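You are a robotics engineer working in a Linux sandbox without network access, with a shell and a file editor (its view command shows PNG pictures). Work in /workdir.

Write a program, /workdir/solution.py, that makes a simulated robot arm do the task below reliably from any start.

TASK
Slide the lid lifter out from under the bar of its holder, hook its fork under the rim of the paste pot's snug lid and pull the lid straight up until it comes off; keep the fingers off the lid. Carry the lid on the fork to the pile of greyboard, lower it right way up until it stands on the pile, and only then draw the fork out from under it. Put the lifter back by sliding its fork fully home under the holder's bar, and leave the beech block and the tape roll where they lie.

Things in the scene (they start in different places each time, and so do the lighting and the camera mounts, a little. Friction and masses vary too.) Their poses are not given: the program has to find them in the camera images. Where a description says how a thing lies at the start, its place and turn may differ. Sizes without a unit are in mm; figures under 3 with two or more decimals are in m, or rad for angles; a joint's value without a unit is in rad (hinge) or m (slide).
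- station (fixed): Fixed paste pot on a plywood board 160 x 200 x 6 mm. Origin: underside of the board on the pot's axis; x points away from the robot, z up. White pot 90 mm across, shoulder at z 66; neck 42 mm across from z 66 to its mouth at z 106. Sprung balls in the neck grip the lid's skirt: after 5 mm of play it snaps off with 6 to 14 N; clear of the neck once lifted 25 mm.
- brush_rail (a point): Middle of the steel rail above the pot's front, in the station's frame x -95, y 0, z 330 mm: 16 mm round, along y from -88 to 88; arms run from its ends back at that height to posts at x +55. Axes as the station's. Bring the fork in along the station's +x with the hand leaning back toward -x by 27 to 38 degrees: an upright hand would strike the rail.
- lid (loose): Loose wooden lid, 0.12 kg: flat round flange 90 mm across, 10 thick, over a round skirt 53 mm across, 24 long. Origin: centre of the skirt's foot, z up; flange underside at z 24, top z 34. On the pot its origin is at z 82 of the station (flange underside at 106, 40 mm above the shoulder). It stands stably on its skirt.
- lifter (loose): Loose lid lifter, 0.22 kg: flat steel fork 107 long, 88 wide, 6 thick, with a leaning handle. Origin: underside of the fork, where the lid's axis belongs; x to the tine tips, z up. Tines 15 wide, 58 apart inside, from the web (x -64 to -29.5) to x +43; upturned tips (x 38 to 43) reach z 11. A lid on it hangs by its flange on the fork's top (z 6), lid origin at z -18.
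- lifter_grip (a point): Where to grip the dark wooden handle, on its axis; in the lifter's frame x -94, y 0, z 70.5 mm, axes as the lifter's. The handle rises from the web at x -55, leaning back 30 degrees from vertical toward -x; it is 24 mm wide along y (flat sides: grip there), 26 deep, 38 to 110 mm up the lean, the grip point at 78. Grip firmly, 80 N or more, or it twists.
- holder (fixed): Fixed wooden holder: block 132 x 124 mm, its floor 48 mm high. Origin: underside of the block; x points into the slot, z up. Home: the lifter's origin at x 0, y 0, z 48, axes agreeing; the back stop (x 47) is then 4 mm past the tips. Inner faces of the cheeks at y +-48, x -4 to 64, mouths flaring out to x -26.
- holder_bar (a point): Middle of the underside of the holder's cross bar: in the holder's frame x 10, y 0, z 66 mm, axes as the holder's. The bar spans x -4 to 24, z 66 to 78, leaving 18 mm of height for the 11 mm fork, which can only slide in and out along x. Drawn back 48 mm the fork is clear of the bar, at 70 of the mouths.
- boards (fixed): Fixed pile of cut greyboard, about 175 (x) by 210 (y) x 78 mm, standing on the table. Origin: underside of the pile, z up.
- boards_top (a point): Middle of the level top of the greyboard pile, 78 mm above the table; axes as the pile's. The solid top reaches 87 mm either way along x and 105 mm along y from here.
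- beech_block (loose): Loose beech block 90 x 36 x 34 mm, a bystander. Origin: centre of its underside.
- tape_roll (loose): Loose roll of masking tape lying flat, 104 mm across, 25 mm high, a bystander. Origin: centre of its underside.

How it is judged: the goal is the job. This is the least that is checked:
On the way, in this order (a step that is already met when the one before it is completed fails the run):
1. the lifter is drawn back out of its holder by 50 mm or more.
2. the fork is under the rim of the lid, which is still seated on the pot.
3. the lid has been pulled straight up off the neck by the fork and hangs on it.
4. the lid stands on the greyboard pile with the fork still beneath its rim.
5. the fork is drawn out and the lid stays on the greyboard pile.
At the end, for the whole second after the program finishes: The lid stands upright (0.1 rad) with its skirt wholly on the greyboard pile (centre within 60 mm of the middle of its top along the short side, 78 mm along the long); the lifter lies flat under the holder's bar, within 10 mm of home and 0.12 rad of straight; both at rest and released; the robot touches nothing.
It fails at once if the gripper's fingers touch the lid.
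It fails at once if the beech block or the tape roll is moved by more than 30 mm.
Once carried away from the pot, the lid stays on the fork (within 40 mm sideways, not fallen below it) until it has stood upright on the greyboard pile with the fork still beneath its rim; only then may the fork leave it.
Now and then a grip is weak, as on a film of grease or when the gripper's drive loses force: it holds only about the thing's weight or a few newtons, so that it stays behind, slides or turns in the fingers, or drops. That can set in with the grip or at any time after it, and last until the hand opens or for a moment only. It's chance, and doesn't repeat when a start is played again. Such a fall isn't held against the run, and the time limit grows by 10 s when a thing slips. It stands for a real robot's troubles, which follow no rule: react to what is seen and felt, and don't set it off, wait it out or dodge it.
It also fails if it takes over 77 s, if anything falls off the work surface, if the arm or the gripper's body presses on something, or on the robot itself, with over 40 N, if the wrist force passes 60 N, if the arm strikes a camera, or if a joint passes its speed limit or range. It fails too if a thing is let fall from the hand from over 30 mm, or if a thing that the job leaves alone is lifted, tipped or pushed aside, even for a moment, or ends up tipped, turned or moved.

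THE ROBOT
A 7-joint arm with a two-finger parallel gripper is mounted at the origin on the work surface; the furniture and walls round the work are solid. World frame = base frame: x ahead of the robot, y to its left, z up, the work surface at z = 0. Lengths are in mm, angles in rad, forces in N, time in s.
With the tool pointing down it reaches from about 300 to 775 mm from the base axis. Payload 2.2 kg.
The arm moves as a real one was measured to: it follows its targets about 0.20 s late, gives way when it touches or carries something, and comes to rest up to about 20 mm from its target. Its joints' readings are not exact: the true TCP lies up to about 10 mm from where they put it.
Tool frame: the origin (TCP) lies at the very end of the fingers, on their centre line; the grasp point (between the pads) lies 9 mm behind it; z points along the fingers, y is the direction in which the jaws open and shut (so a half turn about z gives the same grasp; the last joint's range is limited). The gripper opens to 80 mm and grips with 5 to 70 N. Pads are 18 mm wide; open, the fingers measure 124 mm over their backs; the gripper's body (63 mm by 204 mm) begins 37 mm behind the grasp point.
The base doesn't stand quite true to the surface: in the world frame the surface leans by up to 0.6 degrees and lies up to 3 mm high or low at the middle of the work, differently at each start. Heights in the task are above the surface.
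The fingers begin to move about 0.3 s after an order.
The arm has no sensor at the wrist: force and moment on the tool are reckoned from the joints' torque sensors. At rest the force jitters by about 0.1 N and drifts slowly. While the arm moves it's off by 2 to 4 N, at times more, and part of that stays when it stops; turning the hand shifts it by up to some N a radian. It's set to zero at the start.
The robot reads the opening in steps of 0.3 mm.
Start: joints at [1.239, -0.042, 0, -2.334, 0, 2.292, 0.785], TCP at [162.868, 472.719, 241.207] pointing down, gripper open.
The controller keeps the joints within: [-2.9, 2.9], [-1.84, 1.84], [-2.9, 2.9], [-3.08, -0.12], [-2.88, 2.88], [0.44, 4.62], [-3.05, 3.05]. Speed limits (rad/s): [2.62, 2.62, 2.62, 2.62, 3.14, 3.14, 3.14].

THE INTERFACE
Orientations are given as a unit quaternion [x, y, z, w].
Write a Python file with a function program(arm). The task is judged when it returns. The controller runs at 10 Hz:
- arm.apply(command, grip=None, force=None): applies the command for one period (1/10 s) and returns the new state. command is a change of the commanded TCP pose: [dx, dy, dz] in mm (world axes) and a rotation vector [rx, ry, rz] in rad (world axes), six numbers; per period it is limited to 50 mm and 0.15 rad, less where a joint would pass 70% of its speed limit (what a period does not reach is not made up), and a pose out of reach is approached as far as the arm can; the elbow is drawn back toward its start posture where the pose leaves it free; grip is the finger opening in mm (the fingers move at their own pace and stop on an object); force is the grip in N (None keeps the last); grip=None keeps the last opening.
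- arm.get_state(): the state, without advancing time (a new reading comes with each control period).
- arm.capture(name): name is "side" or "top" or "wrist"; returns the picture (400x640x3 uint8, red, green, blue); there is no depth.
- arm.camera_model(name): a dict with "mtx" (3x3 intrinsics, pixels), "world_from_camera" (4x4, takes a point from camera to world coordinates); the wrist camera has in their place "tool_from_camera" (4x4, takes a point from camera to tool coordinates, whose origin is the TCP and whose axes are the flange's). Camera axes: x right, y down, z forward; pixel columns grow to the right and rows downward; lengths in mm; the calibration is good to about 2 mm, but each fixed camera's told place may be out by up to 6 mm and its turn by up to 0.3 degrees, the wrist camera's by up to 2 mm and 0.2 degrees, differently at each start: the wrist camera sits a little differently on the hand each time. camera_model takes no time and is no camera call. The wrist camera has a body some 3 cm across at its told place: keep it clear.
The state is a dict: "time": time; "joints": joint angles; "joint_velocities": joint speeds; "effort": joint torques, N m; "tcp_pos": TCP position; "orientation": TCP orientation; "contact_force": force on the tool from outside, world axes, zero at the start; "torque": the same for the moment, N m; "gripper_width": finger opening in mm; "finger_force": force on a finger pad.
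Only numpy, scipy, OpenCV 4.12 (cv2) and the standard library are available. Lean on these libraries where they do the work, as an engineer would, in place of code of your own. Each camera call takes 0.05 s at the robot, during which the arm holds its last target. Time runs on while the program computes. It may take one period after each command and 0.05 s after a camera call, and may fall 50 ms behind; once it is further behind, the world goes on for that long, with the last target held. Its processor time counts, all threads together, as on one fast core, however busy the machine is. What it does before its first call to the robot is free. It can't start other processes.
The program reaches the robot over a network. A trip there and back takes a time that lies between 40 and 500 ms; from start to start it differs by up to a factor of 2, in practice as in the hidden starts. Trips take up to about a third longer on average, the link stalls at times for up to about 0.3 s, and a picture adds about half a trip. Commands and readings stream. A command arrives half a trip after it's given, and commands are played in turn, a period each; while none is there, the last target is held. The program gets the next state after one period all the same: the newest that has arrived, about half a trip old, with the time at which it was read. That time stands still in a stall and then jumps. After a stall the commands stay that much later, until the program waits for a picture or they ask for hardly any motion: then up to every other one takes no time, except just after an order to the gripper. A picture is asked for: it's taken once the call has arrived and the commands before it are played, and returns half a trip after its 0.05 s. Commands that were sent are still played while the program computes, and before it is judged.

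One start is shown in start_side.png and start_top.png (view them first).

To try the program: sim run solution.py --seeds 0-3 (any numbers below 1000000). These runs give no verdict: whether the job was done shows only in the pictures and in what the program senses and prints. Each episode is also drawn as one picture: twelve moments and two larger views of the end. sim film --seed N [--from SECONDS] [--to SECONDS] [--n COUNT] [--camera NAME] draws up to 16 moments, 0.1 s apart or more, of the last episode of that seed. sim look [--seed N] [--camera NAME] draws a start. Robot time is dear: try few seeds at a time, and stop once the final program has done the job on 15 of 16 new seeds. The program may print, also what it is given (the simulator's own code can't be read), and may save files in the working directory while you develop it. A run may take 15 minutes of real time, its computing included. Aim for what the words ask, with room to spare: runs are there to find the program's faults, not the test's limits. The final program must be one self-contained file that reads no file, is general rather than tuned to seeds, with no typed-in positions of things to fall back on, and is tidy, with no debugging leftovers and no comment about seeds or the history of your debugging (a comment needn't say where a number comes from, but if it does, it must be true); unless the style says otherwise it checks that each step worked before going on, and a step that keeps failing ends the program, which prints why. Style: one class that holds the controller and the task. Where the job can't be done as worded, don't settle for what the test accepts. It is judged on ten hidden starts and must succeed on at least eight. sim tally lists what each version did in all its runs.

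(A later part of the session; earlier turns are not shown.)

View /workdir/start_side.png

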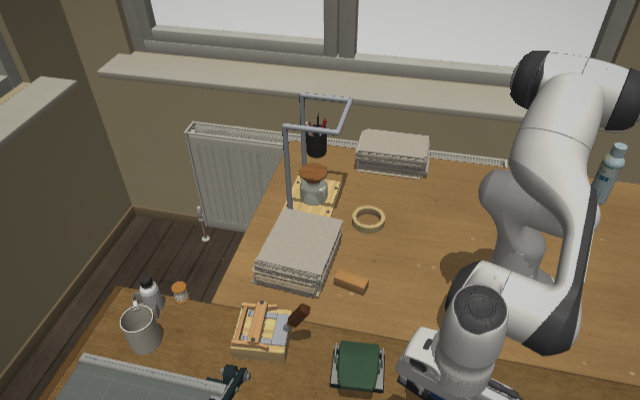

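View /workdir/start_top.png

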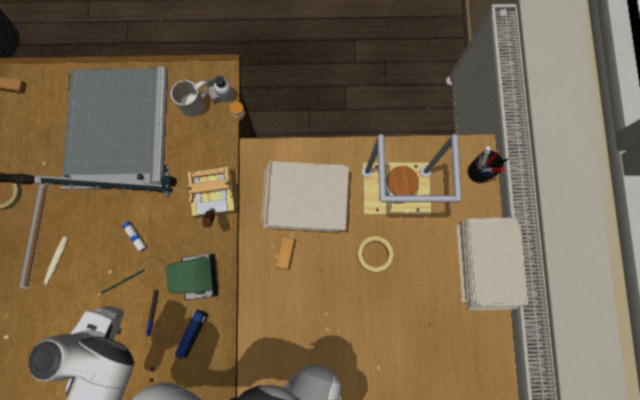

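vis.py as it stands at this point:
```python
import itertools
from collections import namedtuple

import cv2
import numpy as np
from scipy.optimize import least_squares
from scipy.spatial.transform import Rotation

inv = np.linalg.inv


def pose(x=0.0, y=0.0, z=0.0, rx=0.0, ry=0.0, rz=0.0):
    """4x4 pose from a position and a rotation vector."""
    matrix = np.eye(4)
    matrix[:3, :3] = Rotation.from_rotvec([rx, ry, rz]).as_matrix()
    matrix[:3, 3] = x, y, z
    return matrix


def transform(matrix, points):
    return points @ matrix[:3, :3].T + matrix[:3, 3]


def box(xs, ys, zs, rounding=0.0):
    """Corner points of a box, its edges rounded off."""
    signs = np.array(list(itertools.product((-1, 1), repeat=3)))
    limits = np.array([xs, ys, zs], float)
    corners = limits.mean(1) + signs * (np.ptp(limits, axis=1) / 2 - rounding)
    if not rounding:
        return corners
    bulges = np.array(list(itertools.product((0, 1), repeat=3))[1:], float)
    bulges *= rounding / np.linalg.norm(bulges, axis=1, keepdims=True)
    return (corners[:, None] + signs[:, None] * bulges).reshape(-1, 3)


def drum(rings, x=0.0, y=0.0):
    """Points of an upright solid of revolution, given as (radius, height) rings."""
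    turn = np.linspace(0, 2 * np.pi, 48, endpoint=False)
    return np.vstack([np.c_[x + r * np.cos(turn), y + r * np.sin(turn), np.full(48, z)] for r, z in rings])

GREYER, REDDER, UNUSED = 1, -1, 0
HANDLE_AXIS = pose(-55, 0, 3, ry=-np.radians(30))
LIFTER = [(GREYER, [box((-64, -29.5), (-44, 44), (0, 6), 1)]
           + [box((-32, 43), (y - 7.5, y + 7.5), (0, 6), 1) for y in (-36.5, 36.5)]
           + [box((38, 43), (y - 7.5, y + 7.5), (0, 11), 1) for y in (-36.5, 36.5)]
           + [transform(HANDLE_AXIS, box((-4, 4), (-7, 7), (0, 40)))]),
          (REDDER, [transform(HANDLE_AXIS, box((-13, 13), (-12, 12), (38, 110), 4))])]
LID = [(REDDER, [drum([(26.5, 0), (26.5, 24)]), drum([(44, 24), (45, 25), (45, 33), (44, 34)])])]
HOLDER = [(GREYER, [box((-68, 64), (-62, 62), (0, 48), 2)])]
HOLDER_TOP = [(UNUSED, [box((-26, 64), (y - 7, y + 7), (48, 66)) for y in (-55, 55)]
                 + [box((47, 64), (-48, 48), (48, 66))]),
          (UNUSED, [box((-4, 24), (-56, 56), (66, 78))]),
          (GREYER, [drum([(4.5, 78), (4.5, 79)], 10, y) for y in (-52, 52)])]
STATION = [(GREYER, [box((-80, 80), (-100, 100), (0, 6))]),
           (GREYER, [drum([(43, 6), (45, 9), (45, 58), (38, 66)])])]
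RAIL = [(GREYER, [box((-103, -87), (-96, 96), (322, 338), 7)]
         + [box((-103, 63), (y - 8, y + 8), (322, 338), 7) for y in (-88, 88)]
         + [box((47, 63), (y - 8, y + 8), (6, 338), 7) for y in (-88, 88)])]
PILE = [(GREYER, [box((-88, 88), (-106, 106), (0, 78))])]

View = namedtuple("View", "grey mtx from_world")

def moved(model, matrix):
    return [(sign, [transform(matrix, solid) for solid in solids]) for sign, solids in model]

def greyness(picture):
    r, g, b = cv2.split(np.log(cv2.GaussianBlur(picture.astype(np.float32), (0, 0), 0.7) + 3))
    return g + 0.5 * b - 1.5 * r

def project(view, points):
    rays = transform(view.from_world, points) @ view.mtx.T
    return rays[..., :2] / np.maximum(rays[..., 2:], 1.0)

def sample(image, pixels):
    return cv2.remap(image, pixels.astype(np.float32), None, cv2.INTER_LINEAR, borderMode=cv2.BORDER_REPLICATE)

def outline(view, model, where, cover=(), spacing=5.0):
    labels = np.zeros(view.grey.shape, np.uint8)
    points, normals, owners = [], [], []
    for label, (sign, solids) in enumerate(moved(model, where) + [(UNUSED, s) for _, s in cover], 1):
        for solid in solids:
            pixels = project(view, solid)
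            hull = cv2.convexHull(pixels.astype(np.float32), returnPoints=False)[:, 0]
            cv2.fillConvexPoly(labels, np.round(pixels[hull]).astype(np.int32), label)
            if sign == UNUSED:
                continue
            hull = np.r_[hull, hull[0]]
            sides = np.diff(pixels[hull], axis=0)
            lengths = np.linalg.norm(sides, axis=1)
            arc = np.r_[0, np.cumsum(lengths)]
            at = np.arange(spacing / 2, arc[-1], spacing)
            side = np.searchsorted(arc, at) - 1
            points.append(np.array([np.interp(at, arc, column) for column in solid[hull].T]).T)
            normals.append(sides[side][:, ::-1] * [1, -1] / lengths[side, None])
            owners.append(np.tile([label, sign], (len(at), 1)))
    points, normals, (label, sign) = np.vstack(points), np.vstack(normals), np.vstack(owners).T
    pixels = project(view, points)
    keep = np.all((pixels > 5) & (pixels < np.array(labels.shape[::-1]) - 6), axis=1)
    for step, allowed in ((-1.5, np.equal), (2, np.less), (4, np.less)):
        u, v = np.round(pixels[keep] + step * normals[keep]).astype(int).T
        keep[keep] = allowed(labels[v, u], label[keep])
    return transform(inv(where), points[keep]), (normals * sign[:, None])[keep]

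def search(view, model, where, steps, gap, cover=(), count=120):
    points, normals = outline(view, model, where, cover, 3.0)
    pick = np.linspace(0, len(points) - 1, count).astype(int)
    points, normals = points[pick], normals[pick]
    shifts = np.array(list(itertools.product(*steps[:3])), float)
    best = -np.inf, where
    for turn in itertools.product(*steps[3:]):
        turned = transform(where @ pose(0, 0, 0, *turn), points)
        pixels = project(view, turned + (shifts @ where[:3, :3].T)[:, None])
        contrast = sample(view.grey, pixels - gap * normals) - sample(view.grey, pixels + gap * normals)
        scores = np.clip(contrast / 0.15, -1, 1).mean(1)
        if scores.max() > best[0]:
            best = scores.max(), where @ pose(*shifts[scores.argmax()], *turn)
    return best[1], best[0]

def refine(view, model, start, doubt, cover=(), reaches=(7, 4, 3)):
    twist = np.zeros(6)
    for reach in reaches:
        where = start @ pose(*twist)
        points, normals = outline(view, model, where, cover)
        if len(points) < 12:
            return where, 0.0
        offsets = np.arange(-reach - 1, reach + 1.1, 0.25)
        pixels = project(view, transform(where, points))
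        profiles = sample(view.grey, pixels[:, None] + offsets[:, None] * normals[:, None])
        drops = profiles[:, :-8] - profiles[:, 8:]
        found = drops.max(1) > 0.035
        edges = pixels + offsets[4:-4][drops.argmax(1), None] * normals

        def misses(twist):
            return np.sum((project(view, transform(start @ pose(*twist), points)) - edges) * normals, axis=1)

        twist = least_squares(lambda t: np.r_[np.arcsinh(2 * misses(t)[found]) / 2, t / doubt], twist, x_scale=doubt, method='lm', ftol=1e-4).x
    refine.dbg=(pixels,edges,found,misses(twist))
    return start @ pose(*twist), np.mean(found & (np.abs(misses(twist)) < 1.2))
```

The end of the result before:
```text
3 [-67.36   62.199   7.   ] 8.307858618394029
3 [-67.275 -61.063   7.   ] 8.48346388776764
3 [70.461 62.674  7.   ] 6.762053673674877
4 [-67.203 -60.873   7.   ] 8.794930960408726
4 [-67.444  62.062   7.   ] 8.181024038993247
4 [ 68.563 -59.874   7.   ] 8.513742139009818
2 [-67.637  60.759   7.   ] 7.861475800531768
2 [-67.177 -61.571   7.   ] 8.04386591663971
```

```bash
cd /workdir; cat > solution.py <<'E'
"""Take the paste pot's lid off with the lid lifter, stand it on the greyboard pile, stow the lifter.

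Things are found by fitting the outlines of their known shapes to the pictures: roughly in the top
camera, then closely in the wrist camera. All motions are given as poses of the lifter's fork, whose
place in the hand is measured again in every wrist picture. Lengths in mm, angles in rad.
"""
import itertools
from collections import deque, namedtuple

import cv2
import numpy as np
from numpy.linalg import inv, norm
from scipy.optimize import least_squares
from scipy.spatial.transform import Rotation


def pose(x=0.0, y=0.0, z=0.0, rx=0.0, ry=0.0, rz=0.0):
    """4x4 pose from a position and a rotation vector."""
    matrix = np.eye(4)
    matrix[:3, :3] = Rotation.from_rotvec([rx, ry, rz]).as_matrix()
    matrix[:3, 3] = x, y, z
    return matrix


def vector(matrix):
    """Position and rotation vector of a 4x4 pose."""
    return np.r_[matrix[:3, 3], Rotation.from_matrix(matrix[:3, :3]).as_rotvec()]


def transform(matrix, points):
    return points @ matrix[:3, :3].T + matrix[:3, 3]


def span(limit, step):
    """Values from -limit to limit, zero among them."""
    return np.arange(-round(limit / step), round(limit / step) + 1) * step


def box(xs, ys, zs, rounding=0.0):
    """Points that span a box with rounded edges."""
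    signs = np.array(list(itertools.product((-1, 1), repeat=3)))
    limits = np.array([xs, ys, zs], float)
    corners = limits.mean(1) + signs * (np.ptp(limits, axis=1) / 2 - rounding)
    bulges = np.array(list(itertools.product((0, 1), repeat=3))[1:], float)
    bulges *= rounding / norm(bulges, axis=1, keepdims=True)
    return (corners[:, None] + signs[:, None] * bulges).reshape(-1, 3)


def drum(rings, x=0.0, y=0.0):
    """Points that span an upright round solid, given as (radius, height) rings."""
    turn = np.linspace(0, 2 * np.pi, 48, endpoint=False)
    return np.vstack([np.c_[x + r * np.cos(turn), y + r * np.sin(turn), np.full(48, z)] for r, z in rings])


def moved(model, matrix):
    return [(tint, [transform(matrix, solid) for solid in solids]) for tint, solids in model]


def hiding(model):
    """The same shapes, only hiding what is behind them."""
    return [(UNUSED, solids) for _, solids in model]


# A model lists layers from back to front. A layer is a union of convex solids, and says whether it
# is greyer or redder than what surrounds it in a picture.
GREYER, REDDER, UNUSED = 1, -1, 0
HANDLE_AXIS = pose(-55, 0, 3, ry=-np.radians(30))
FORK = [(GREYER, [box((-64, -29.5), (-44, 44), (0, 6), 1),
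                  transform(HANDLE_AXIS, box((-5, 5), (-7, 7), (0, 40)))]
         + [box(xs, ys, zs, 1) for ys in ((-44, -29), (29, 44))
            for xs, zs in (((-32, 43), (0, 6)), ((38, 43), (0, 11)))])]
HANDLE = [(REDDER, [transform(HANDLE_AXIS, box((-13, 13), (-12, 12), (38, 110), 4))])]
LIFTER = FORK + HANDLE
LID = [(REDDER, [drum([(26.5, 0), (26.5, 24)]), drum([(44, 24), (45, 25), (45, 33), (44, 34)])])]
BLOCK = [(GREYER, [box((-68, 64), (-62, 62), (0, 48), 2)])]
CHEEKS = [(UNUSED, [box((47, 64), (-48, 48), (48, 66))]
           + [box((-26, 64), ys, (48, 66)) for ys in ((-64, -48), (48, 64))])]
BAR = [(UNUSED, [box((-4, 24), (-60, 60), (66, 78))]),
       (GREYER, [drum([(5, 78), (5, 79)], 10, y) for y in (-55, 55)])]
HOLDER = BLOCK + CHEEKS + BAR
BOARD = [(GREYER, [box((-80, 80), (-100, 100), (0, 6))]),
         (GREYER, [drum([(4.3, 6), (4.3, 7)], -67.5, y) for y in (-61.5, 61.5)])]
POT = [(GREYER, [drum([(45, 6), (45, 58), (38, 66)])])]
RAIL = [(GREYER, [box((-103, -87), (-96, 96), (322, 338), 7)]
         + [box(xs, ys, zs, 7) for ys in ((-96, -80), (80, 96))
            for xs, zs in (((-103, 63), (322, 338)), ((47, 63), (6, 338)))])]
PILE = [(GREYER, [box((-88, 88), (-106, 106), (0, 78))])]

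HOME = pose(z=48)                 # the lifter in the holder
SEAT = pose(z=82)                 # the lid in the station
HANG = pose(z=-18)                # the lid on the fork
PILE_TOP = 78
RAIL_AXIS = np.array([-95, 330])  # x and z in the station
# The point between the pads in the lifter's frame, with the tool's axes: the hand leans back
# 28 degrees, which leaves both the wrist and its camera room at the rail.
GRASP = pose(-94, 0, 70.5, ry=-np.radians(28)) @ pose(rx=np.pi)
PADS = pose(z=-9)                 # the point between the pads in the tool's frame
FULL_HOLD = PADS @ inv(GRASP)     # the lifter in the tool's frame, gripped as intended
GRIP_FORCE = 70                   # the most that the gripper gives
TRAVEL_HEIGHT = 135               # fork height at which a hanging lid clears the pile and the holder
LEVER = np.array([1, 1, 1, 100, 100, 100])  # makes turns comparable with lengths

View = namedtuple("View", "grey mtx from_world")


class StepFailed(Exception):
    """A step did not have its effect."""


class LidLifting:
    """Perception, arm control and the steps of the job."""

    def __init__(self, arm):
        self.arm = arm
        self.state = arm.get_state()
        self.target = self.tool()
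        self.recent_targets = deque([self.target] * 6, maxlen=6)
        self.recent_trims = deque([np.zeros(6)] * 5, maxlen=5)
        self.hold = FULL_HOLD
        self.holder = self.station = self.pile = self.lifter = self.lid = None

    # ---- Perception ----

    def look(self, camera="wrist"):
        """Take a picture, reduced to a measure of greyness that shadows hardly change."""
        picture = self.arm.capture(camera)
        self.state = self.arm.get_state()
        model = self.arm.camera_model(camera)
        place = self.tool() @ model["tool_from_camera"] if camera == "wrist" else model["world_from_camera"]
        red, green, blue = cv2.split(np.log(cv2.GaussianBlur(picture.astype(np.float32), (0, 0), 0.7) + 3))
        return View(green + 0.5 * blue - 1.5 * red, model["mtx"], inv(place))

    @staticmethod
    def project(view, points):
        rays = transform(view.mtx @ view.from_world[:3], points)
        return rays[..., :2] / np.maximum(rays[..., 2:], 1.0)

    @staticmethod
    def sample(view, pixels):
        return cv2.remap(view.grey, pixels.astype(np.float32), None, cv2.INTER_LINEAR,
                         borderMode=cv2.BORDER_REPLICATE)

    def outline(self, view, model, where, cover, spacing):
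        """Visible outline points of a model, in its frame, and picture normals toward the redder side."""
        labels = np.zeros(view.grey.shape, np.uint8)
        points, normals, owners = [], [], []
        for label, (tint, solids) in enumerate(moved(model, where) + hiding(cover), 1):
            for solid in solids:
                pixels = self.project(view, solid).clip(-2000, 2000)
                hull = cv2.convexHull(pixels.astype(np.float32), returnPoints=False)[:, 0]
                cv2.fillConvexPoly(labels, np.round(pixels[hull]).astype(np.int32), label)
                if tint == UNUSED:
                    continue
                hull = np.r_[hull, hull[0]]
                sides = np.diff(pixels[hull], axis=0)
                arc = np.r_[0, np.cumsum(norm(sides, axis=1))]
                at = np.arange(spacing / 2, arc[-1], spacing)
                sides = sides[np.searchsorted(arc, at) - 1]
                points.append(np.array([np.interp(at, arc, column) for column in solid[hull].T]).T)
                normals.append(sides[:, ::-1] * [1, -1] / norm(sides, axis=1, keepdims=True))
                owners.append(np.tile([label, tint], (len(at), 1)))
        points, normals, (label, tint) = np.vstack(points), np.vstack(normals), np.vstack(owners).T
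        pixels = self.project(view, points)
        keep = np.all((pixels > 5) & (pixels < np.array(labels.shape[::-1]) - 6), axis=1)
        for step, allowed in ((-1.5, np.equal), (2, np.less), (4, np.less)):
            u, v = np.round(pixels[keep] + step * normals[keep]).astype(int).T
            keep[keep] = allowed(labels[v, u], label[keep])
        return transform(inv(where), points[keep]), (normals * tint[:, None])[keep]

    def search(self, view, model, starts, shifts, cover=(), gap=3.0):
        """Of the start poses, each shifted over a grid, the one with most contrast across its outline."""
        shifts = np.array(list(itertools.product(*shifts)), float)
        best, best_score = starts[0], -1.0
        for start in starts:
            points, normals = self.outline(view, model, start, cover, 3.0)
            if len(points) < 20:
                continue
            pick = np.linspace(0, len(points) - 1, 80).astype(int)
            pixels = self.project(view, transform(start, points[pick]) + (shifts @ start[:3, :3].T)[:, None])
            across = gap * normals[pick]
            contrast = self.sample(view, pixels - across) - self.sample(view, pixels + across)
            scores = np.clip(contrast / 0.15, -1, 1).mean(1)
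            if scores.max() > best_score:
                best, best_score = start @ pose(*shifts[scores.argmax()]), scores.max()
        return best, best_score

    def refine(self, view, model, start, doubt, cover=(), reaches=(7, 4, 3)):
        """Fit a model's outline to the nearby edges; return the pose and the share of the outline that fits.

        doubt says, for each of the six coordinates of the start pose, how far it may be out.
        """
        change, doubt = np.zeros(6), np.array(doubt, float)
        for reach in reaches:
            where = start @ pose(*change)
            points, normals = self.outline(view, model, where, cover, 5.0)
            if len(points) < 12:
                return where, 0.0
            offsets = span(reach + 1, 0.25)
            pixels = self.project(view, transform(where, points))
            profiles = self.sample(view, pixels[:, None] + offsets[:, None] * normals[:, None])
            drops = profiles[:, :-8] - profiles[:, 8:]
            found = drops.max(1) > 0.035
            edges = pixels + offsets[4:-4][drops.argmax(1), None] * normals

            def misses(trial):
                return np.sum((self.project(view, transform(start @ pose(*trial), points)) - edges) * normals, 1)

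            change = least_squares(lambda trial: np.r_[np.arcsinh(2 * misses(trial)[found]) / 2, trial / doubt],
                                   change, x_scale=doubt, method="lm", ftol=1e-3, max_nfev=60).x
        return start @ pose(*change), np.mean(found & (np.abs(misses(change)) < 1.5))

    def find_from_above(self, view, name, model):
        """Search the surface in front of the robot for a fixture that faces it."""
        rough, _ = self.search(view, model, [pose(600, rz=turn) for turn in span(0.3, 0.15)],
                               [span(175, 7), span(420, 7), [0]], gap=2.5)
        close, score = self.search(view, model, [rough @ pose(rz=turn) for turn in span(0.18, 0.03)],
                                   [span(12, 2), span(12, 2), [0]], gap=2.0)
        if score < 0.5:
            raise StepFailed(f"the {name} is not seen from above")
        return self.refine(view, model, close, [10, 10, 0.1, 1e-4, 1e-4, 0.1], reaches=(3, 2))[0]

    def find_near(self, view, name, model, guess, reach, cover=(), tilt=0.003):
        """Measure, in a wrist picture, an upright thing that lies within reach of the guess."""
        rough, _ = self.search(view, model, [guess], [span(reach, 2), span(reach, 2), span(reach / 2, 4)], cover)
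        where, share = self.refine(view, model, rough, [10, 10, 10, tilt, tilt, 0.05], cover)
        if share < 0.4:
            raise StepFailed(f"the {name} is not seen where it should be")
        return where

    def fingers(self):
        """The fingers as shapes that hide what is behind them."""
        inner = self.state["gripper_width"] / 2
        finger = np.vstack([box((-11, 11), (inner, inner + 16), (-18, 0)),
                            box((-12, 12), (inner, inner + 28), (-50, -45))])
        return moved([(UNUSED, [finger, finger * [1, -1, 1]])], self.tool())

    def measure_hold(self, view, cover=()):
        """Measure how the lifter lies in the hand. Between flat pads it can only slide and pitch."""
        model, cover = moved(LIFTER, inv(GRASP)), list(cover) + self.fingers()
        grasp, share = self.refine(view, model, self.fork() @ GRASP, [3, 1, 3, 0.01, 0.1, 0.01], cover)
        if share < 0.5:
            raise StepFailed("the lifter is not seen in the hand")
        self.hold = inv(self.tool()) @ grasp @ inv(GRASP)

    def held(self):
        return moved(LIFTER, self.fork()) + self.fingers()

    # ---- Arm control ----

    def tool(self):
        return pose(*self.state["tcp_pos"], *Rotation.from_quat(self.state["orientation"]).as_rotvec())

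    def fork(self):
        """Where the fork is, or would be if the lifter were in the hand."""
        return self.tool() @ self.hold

    def path_error(self):
        """The way from the fork to the nearest point of its recent path, whatever the arm's lag is."""
        path = np.array([vector(target @ self.hold) for target in self.recent_targets]) - vector(self.fork())
        legs = np.diff(path, axis=0)
        along = -np.sum(path[:-1] * legs * LEVER ** 2, 1) / (np.sum((legs * LEVER) ** 2, 1) + 1e-9)
        errors = path[:-1] + along.clip(0, 1)[:, None] * legs
        return errors[norm(errors * LEVER, axis=1).argmin()], norm(legs * LEVER, axis=1).max()

    def tick(self, goal, firmness=1.0, **gripper):
        """One period toward the fork pose goal, trimming out the arm's sag and friction."""
        error, pace = self.path_error()
        on_its_way = np.array([0.15, 0.3, 0.6, 0.9, 1.0]) @ np.array(self.recent_trims)
        error = np.sign(error) * np.maximum(np.abs(error) - 0.3 / LEVER, 0)
        trim = np.clip(0.7 / (1 + pace / 12) * (error - on_its_way), -4 / LEVER, 4 / LEVER) * firmness
        aim = pose(*(goal + trim)) @ inv(self.hold)
        turn = Rotation.from_matrix(aim[:3, :3] @ self.target[:3, :3].T).as_rotvec()
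        self.state = self.arm.apply(np.r_[aim[:3, 3] - self.target[:3, 3], turn], **gripper)
        self.target = pose(*goal) @ inv(self.hold)
        self.recent_targets.append(self.target)
        self.recent_trims.append(trim)

    def move(self, *legs, within=None, patience=15, firmness=1.0, force_limit=25):
        """Take the fork along legs of (pose, speed) with rounded corners, then let it settle to within."""
        path = [vector(self.target @ self.hold)]
        for where, speed in legs:
            way = vector(where) - path[-1]
            periods = int(np.ceil(10 * max(norm(way[:3]) / speed, norm(way[3:]) / min(speed / 200, 0.7), 0.1)))
            path.extend(np.linspace(path[-1], path[-1] + way, periods + 1)[1:])
        window = np.array([1, 2, 3, 2, 1]) / 9
        padded = np.pad(path, ((3, 4), (0, 0)), mode="edge")
        path = np.array([np.convolve(column, window, "valid") for column in padded.T]).T
        force = self.state["contact_force"]
        for count, goal in enumerate(list(path) + [path[-1]] * (patience if within else 0)):
            self.tick(goal, firmness)
            if norm(self.state["contact_force"] - force) > force_limit:
                raise StepFailed("the arm met something on its way")
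            if count > len(path) and norm((goal - vector(self.fork())) * LEVER) < within:
                break

    def wait(self, periods, firmness=0.0, **gripper):
        for _ in range(periods):
            self.tick(vector(self.target @ self.hold), firmness, **gripper)

    def detour(self, start, end):
        """Legs from start to end at travel height that keep to the robot's side of the pot and its rail."""
        corners = []
        for where in (start, end):
            x, y, _, _, _, turn = vector(where)
            corners.append((pose(min(x, self.station[0, 3] - 125), y, TRAVEL_HEIGHT, rz=turn), 250))
        return corners

    # ---- The job ----

    def survey(self):
        view = self.look("top")
        stowed = BLOCK + moved(FORK, HOME) + CHEEKS + hiding(BAR) + moved(HANDLE, HOME)
        self.holder = self.find_from_above(view, "holder", stowed)
        self.station = self.find_from_above(view, "pot", BOARD[:1] + hiding(POT) + moved(LID, SEAT) + RAIL)
        self.pile = self.find_from_above(view, "greyboard pile", PILE)
        self.lifter = self.holder @ HOME

    def pick_up(self):
        above = self.lifter @ pose(-30, 0, 56)
        self.move(self.detour(above, above)[1], (above, 150), within=5)
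        view = self.look()
        rough = self.find_near(view, "holder", BLOCK + moved(FORK, HOME) + CHEEKS + BAR + moved(HANDLE, HOME),
                               self.holder, 24, self.fingers())
        self.lifter = self.find_near(view, "lifter", LIFTER, rough @ HOME, 4, moved(BAR, rough) + self.fingers(), 0.01)
        holder = self.find_near(view, "holder", HOLDER, rough, 4, moved(LIFTER, self.lifter) + self.fingers())
        shift = pose(*(holder - self.holder)[:3, 3])
        self.holder, self.station, self.pile = holder, shift @ self.station, shift @ self.pile
        self.move((self.lifter @ pose(-20, 0, 38), 80), (self.lifter, 60), within=1.5)
        self.wait(1, grip=0, force=GRIP_FORCE)
        self.wait(12)
        if abs(self.state["gripper_width"] - 24) > 4:
            raise StepFailed("the handle is not between the fingers")
        self.hold = inv(self.tool()) @ self.lifter
        self.measure_hold(self.look(), moved(BAR, self.holder))

    def draw_out(self):
        home = self.holder @ HOME
        self.move((home @ pose(-5, 0, 2.5), 30), (home @ pose(-65, 0, 2.5), 70), (home @ pose(-90, 0, 25), 90))

    def hook_lid(self):
        before = self.station @ pose(-105, 0, 85)
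        self.move(*self.detour(self.target @ self.hold, before), (before, 120), within=3)
        view = self.look()
        self.measure_hold(view)
        self.station = self.find_near(view, "pot", BOARD + POT + moved(LID, SEAT), self.station, 20, self.held())
        self.move((self.station @ pose(-60, 0, 85), 70), within=1.5)
        self.sight_lid(self.station @ SEAT)
        self.station = self.lid @ inv(SEAT)
        self.move((self.station @ pose(1, 0, 85), 50), within=1.5, firmness=0.6)
        self.sight_lid(self.station @ SEAT)

    def sight_lid(self, guess):
        """Measure the lid and the fork under it in one picture; return the lid's place in the fork's frame."""
        view = self.look()
        self.lid = self.find_near(view, "lid", LID, guess, 12, moved(HANDLE, self.fork()))
        self.measure_hold(view, moved(LID, self.lid))
        return (inv(self.fork()) @ self.lid)[:3, 3]

    def pull_lid(self):
        self.move((self.station @ pose(0, 0, 100), 40), (self.station @ pose(0, 0, 126), 20),
                  firmness=np.array([1, 1, 0, 1, 1, 1]) * 0.6)
        self.wait(4)
        self.sight_lid(self.fork() @ HANG)
        self.move((self.station @ pose(0, 0, 130), 20), within=1.5)
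        self.sight_lid(self.fork() @ HANG)

    def carry_lid(self):
        tipped = pose(ry=-np.radians(10))
        out = self.station @ pose(-115, 0, 128)
        self.move((self.station @ pose(-8, 0, 128) @ tipped, 40), (self.station @ pose(-60, 0, 126) @ tipped, 70),
                  (out, 120))
        spot = self.pile @ pose(-15, 0, PILE_TOP)
        self.move(*self.detour(out, spot @ pose(-60)), (spot @ pose(z=40), 150), within=4)
        self.sight_lid(self.fork() @ HANG)
        return spot

    def stand_lid(self, spot):
        self.move((spot @ pose(z=9), 40), within=2)
        self.sight_lid(self.fork() @ pose(z=-9))
        self.move((self.lid @ pose(0, 0, 6.5), 30), within=1.5)
        self.sight_lid(self.lid)
        self.move((self.lid @ pose(-60, 0, 6.5), 60), (self.lid @ pose(-105, 0, 6.5), 100))

    def stow(self):
        before = self.holder @ HOME @ pose(-75, 0, 18)
        self.move(*self.detour(self.target @ self.hold, before), (before, 120), within=3)
        view = self.look()
        self.measure_hold(view)
        self.holder = self.find_near(view, "holder", HOLDER, self.holder, 12, self.held())
        home = self.holder @ HOME
        self.move((home @ pose(-62, 0, 2.5), 40), within=1.5)
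        self.move((home @ pose(-5, 0, 2), 50), (home, 30), within=2, firmness=0.5)
        self.look()
        self.wait(1, grip=80)
        self.wait(8)
        self.move((home @ pose(-30, 0, 56), 100), within=5)
        self.look()

    def run(self):
        try:
            self.survey()
            self.pick_up()
            self.draw_out()
            self.hook_lid()
            self.pull_lid()
            self.stand_lid(self.carry_lid())
            self.stow()
        except StepFailed as failure:
            print(f"Stopped: {failure}.")


def program(arm):
    LidLifting(arm).run()
E
cat > devtail.py <<'E'


import pickle, os, time as _t, traceback
np.set_printoptions(precision=2,suppress=True,linewidth=200)
def _v(T):
    v=vector(T); return '[%.1f %.1f %.1f | %.3f %.3f %.3f]'%tuple(v)
class Spy:
    def __init__(s,arm): s.a=arm;s.log=[];s.pics=[];s.o=None
    def __getattr__(s,n): return getattr(s.a,n)
    def apply(s,c,**k):
        st=s.a.apply(c,**k); s.log.append(dict(st,cmd=np.array(c),target=s.o.target,hold=s.o.hold,station=s.o.station,stage=s.o.stage)); return st
    def capture(s,n):
        im=s.a.capture(n); s.pics.append(dict(im=im,cam=n,state=s.a.get_state(),model=s.a.camera_model(n),stage=s.o.stage,fits=[])); return im
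class Dev(LidLifting):
    stage=''; lines=[]
    def say(s,*a): s.lines.append('%5.1f '%s.state['time']+' '.join(str(x) for x in a))
    def refine(s,view,model,start,doubt,cover=(),*a,**k):
        w,q=super().refine(view,model,start,doubt,cover,*a,**k); s.arm.pics[-1]['fits'].append((model,start,w,list(cover),q)); s.q=q; return w,q
    def find_near(s,view,name,model,guess,*a,**k):
        w=super().find_near(view,name,model,guess,*a,**k); s.say('  ',name,_v(w),'d',_v(inv(guess)@w),'q %.2f'%s.q,'in fork',_v(inv(s.fork())@w) if name=='lid' else '', 'z/st %.1f'%(inv(s.station)@w)[2,3] if name=='lid' else ''); return w
    def measure_hold(s,*a,**k):
        try: return super().measure_hold(*a,**k)
        finally: s.say('   hold',_v(inv(PADS)@s.hold@GRASP),'q %.2f'%s.q)
    def move(s,*a,**k):
        try: return super().move(*a,**k)
        finally: s.say('  moved err',_v(inv(s.target@s.hold)@s.fork()),'F',np.round(s.state['contact_force'],1),'q',s.state['joints'][[1,2,4,5]])
def _wrap(n):
    f=getattr(LidLifting,n)
    def g(s,*a,**k):
        s.stage=n; s.say(n.upper())
        try: return f(s,*a,**k)
        except Exception as e: s.say('!!',n,repr(e)); raise
    setattr(Dev,n,g)
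_names=list(vars(LidLifting))
for _n in _names[_names.index('survey'):]:
    if callable(getattr(LidLifting,_n)) and not _n.startswith('_') and _n not in('run',) and not _n.startswith(('sight','check','attempt')): _wrap(_n)
def program(arm):
    spy=Spy(arm); o=Dev(spy); spy.o=o; o.lines=[]
    try: o.run()
    except Exception: traceback.print_exc(); o.say(traceback.format_exc())
    o.say('END')
    n='d/r%d'%(_t.time()*10%1e6)
    pickle.dump(dict(log=spy.log,pics=spy.pics),open(n+'.pkl','wb')); open(n+'.txt','w').write('\n'.join(o.lines)+'\n'); print(n, [l for l in o.lines if '!!' in l])
E
cat > go.sh <<'E'
cat solution.py devtail.py > dev.py; sim run dev.py --seeds $1
E
cat > show.py <<'E'
import sys,pickle,glob,os
from solution import *
f=sys.argv[1] if len(sys.argv)>1 and sys.argv[1]!='-' else max(glob.glob('d/r*.pkl'),key=os.path.getmtime)
d=pickle.load(open(f,'rb'));o=LidLifting.__new__(LidLifting);out=[]
sel=[int(a) for a in sys.argv[2:]] or range(len(d['pics']))
for i in sel:
    p=d['pics'][i];o.state=p['state'];m=p['model']
    v=View(np.zeros((400,640),np.float32),m['mtx'],inv(o.tool()@m['tool_from_camera'] if p['cam']=='wrist' else m['world_from_camera']))
    im=p['im'][...,::-1].copy()
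    for j,(model,st,w,cov,q) in enumerate(p['fits']):
        pts,_=o.outline(v,model,w,cov,4.)
        for u in o.project(v,transform(w,pts)): cv2.circle(im,tuple(np.round(u).astype(int)),0,[(0,255,0),(255,0,0),(0,0,255)][j%3],-1)
    cv2.putText(im,'%d %s %.1f'%(i,p['stage'],p['state']['time']),(5,390),0,.6,(255,255,255),2);out.append(im)
k=3 if len(out)<=12 else 4
while len(out)%k: out.append(out[0]*0)
cv2.imwrite('a.png',np.vstack([np.hstack(out[i:i+k]) for i in range(0,len(out),k)]))
E
sh go.sh 0; cat $(ls -t d/r*.txt|head -1); python3 show.py
```

View /workdir/a.png

```text
seed 0: ran (53.96 s, 0.88 s of it while the program computed)
  peaks (forces smoothed over 0.04 s; joint_speed as a share of its limit): {'wrist_N': 19.27, 'joint_speed': 0.71}
  printed:
    d/r204383 []
seed 0 drawn, picture: /workdir/pics/film_3_0.png
1 run
  0.0 SURVEY
  0.2 PICK_UP
  5.7   moved err [-0.3 0.3 3.4 | -0.022 -0.002 0.014] F [ 4.  -6.1  2.3] q [-0.16 -2.33 -0.06  3.19]
  6.0    holder [646.5 -27.5 2.6 | 0.003 -0.010 0.131] d [0.2 2.2 2.6 | 0.003 -0.010 0.010] q 0.78 in fork  
  6.0    lifter [646.6 -27.9 50.3 | 0.009 -0.020 0.127] d [0.5 -0.3 -0.3 | 0.005 -0.011 -0.004] q 0.90 in fork  
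  6.0    holder [649.7 -26.8 0.3 | 0.003 -0.011 0.142] d [3.2 0.3 -2.3 | -0.000 -0.002 0.010] q 0.86 in fork  
  8.7   moved err [-0.2 -1.4 0.3 | 0.000 0.002 0.000] F [ 5.  -4.6  3.7] q [-0.38 -2.62  0.35  3.32]
 10.2    hold [-1.7 0.7 -2.7 | -0.010 0.016 0.010] q 0.91
 10.2 DRAW_OUT
 12.2   moved err [15.7 3.6 -14.8 | 0.019 0.002 -0.006] F [ 4.1 -4.5 -0.2] q [-0.31 -2.18  0.52  3.35]
 12.2 HOOK_LID
 15.4   moved err [-1.3 -1.9 1.2 | 0.005 0.003 -0.000] F [ 4.3 -9.  -0. ] q [-0.22 -2.28  0.21  3.21]
 15.7    hold [0.2 0.1 -3.8 | -0.016 -0.004 0.008] q 0.93
 15.7    pot [646.8 -296.7 3.7 | 0.001 -0.000 -0.234] d [4.1 -1.0 3.4 | 0.001 -0.000 0.016] q 0.76 in fork  
 18.4   moved err [2.5 -2.8 -1.0 | 0.000 -0.002 -0.003] F [ 4.4 -8.7 -0.2] q [-0.31 -2.53  0.05  3.19]
 18.7    lid [640.4 -296.0 85.7 | 0.001 -0.000 -0.213] d [-6.3 -0.7 -0.0 | 0.000 0.000 0.021] q 1.00 in fork [50.7 1.4 -3.5 | -0.002 0.004 0.024] z/st 82.0
 18.7    hold [-0.1 0.2 -3.0 | -0.016 -0.007 0.009] q 0.91
 21.2   moved err [-0.9 0.7 -0.9 | -0.003 0.002 -0.001] F [ 4.7 -7.2  1. ] q [-0.42 -2.61 -0.27  3.11]
 21.4    lid [638.9 -297.5 83.5 | 0.001 -0.002 -0.216] d [-1.2 -1.7 -2.2 | 0.001 -0.001 -0.003] q 1.00 in fork [-1.8 -0.2 -3.8 | 0.006 -0.004 -0.002] z/st 79.8
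 21.4    hold [-1.1 0.6 -2.2 | -0.013 0.006 0.009] q 0.96
 21.4 PULL_LID
 23.6   moved err [-3.1 1.2 -18.9 | 0.006 0.015 0.004] F [ 6.8 -8.6 -6.3] q [-0.42 -2.37 -0.53  2.98]
 24.5    lid [640.5 -297.2 100.8 | 0.001 0.014 -0.193] d [4.4 -1.9 3.1 | 0.000 0.001 0.016] q 0.99 in fork [3.6 -0.1 -21.7 | 0.011 0.010 0.018] z/st 97.1
 24.5    hold [-1.3 0.7 -2.2 | -0.011 0.003 0.010] q 0.96
 25.4   moved err [-0.6 -0.8 0.0 | -0.006 0.004 -0.001] F [ 4.5 -7.  -1.7] q [-0.44 -2.22 -0.67  2.92]
 25.6    lid [643.7 -296.5 112.3 | -0.004 0.005 -0.221] d [4.0 1.2 -3.4 | 0.001 0.001 -0.007] q 1.00 in fork [3.7 0.9 -21.0 | -0.002 0.001 -0.007] z/st 108.6
 25.6    hold [-1.2 0.6 -2.3 | -0.012 0.004 0.009] q 0.95
 25.6 CARRY_LID
 28.2   moved err [28.8 5.6 12.8 | 0.002 -0.120 0.010] F [ 4.4 -6.3 -1.5] q [-0.28 -1.96 -0.69  3.25]
 32.9   moved err [7.5 2.9 -2.1 | -0.015 -0.005 0.012] F [ 2.8 -6.9  0.5] q [ 0.19  0.17 -0.98  2.81]
 33.2    lid [612.4 207.8 100.2 | -0.015 -0.002 -0.148] d [2.1 -4.2 1.9 | 0.001 0.001 0.009] q 1.00 in fork [2.8 -2.4 -21.7 | -0.003 0.005 0.018] z/st 96.2
 33.2    hold [-0.5 0.4 -3.0 | -0.014 -0.002 0.008] q 0.91
 33.2 STAND_LID
 35.4   moved err [1.1 0.5 0.9 | -0.001 -0.001 -0.000] F [ 3.9 -8.1  1.6] q [ 0.24 -0.05 -1.07  2.89]
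 35.8    lid [603.8 210.1 84.8 | 0.002 -0.002 -0.174] d [-0.2 -1.2 5.7 | 0.003 -0.001 -0.004] q 0.98 in fork [-1.6 -2.7 -3.2 | 0.001 0.003 -0.004] z/st 80.8
 35.8    hold [-0.4 0.3 -3.3 | -0.015 0.006 0.011] q 0.94
 37.9   moved err [1.4 0.6 -1.7 | 0.002 -0.002 -0.002] F [ 4.6 -8.5  2.8] q [ 0.24 -0.13 -1.01  2.91]
 38.2    lid [604.2 210.0 85.0 | 0.004 -0.002 -0.159] d [0.3 -0.0 0.2 | 0.002 -0.001 0.015] q 1.00 in fork [0.8 0.5 -4.9 | 0.001 0.000 0.017] z/st 81.0
 38.2    hold [-0.3 0.3 -3.3 | -0.014 0.003 0.009] q 0.93
 40.1   moved err [18.8 1.4 -2.6 | 0.013 0.012 0.007] F [ 4.6 -6.7 -1.6] q [ 0.08 -0.15 -1.18  2.9 ]
 40.1 STOW
 44.0   moved err [-1.7 -0.3 -0.5 | -0.014 0.003 0.001] F [ 4.8 -6.9  0.8] q [-0.26 -2.24  0.25  3.37]
 44.4    hold [0.0 0.0 -3.8 | -0.017 -0.003 0.008] q 0.95
 44.4    holder [651.3 -27.0 5.4 | 0.003 -0.011 0.143] d [1.7 -0.4 5.2 | -0.000 0.000 0.001] q 0.94 in fork  
 45.8   moved err [-0.1 0.9 0.3 | 0.008 -0.005 0.003] F [ 3.5 -5.3  1. ] q [-0.36 -2.23  0.49  3.39]
 49.1   moved err [-3.3 -0.9 -0.4 | -0.008 0.002 0.002] F [-12.2  -6.5  11.6] q [-0.39 -2.58  0.52  3.3 ]
 52.2   moved err [-1.0 1.5 -2.2 | 0.003 0.000 0.004] F [ 4.2 -5.8 -0.3] q [-0.21 -2.22  0.26  3.2 ]
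 52.5 END
```

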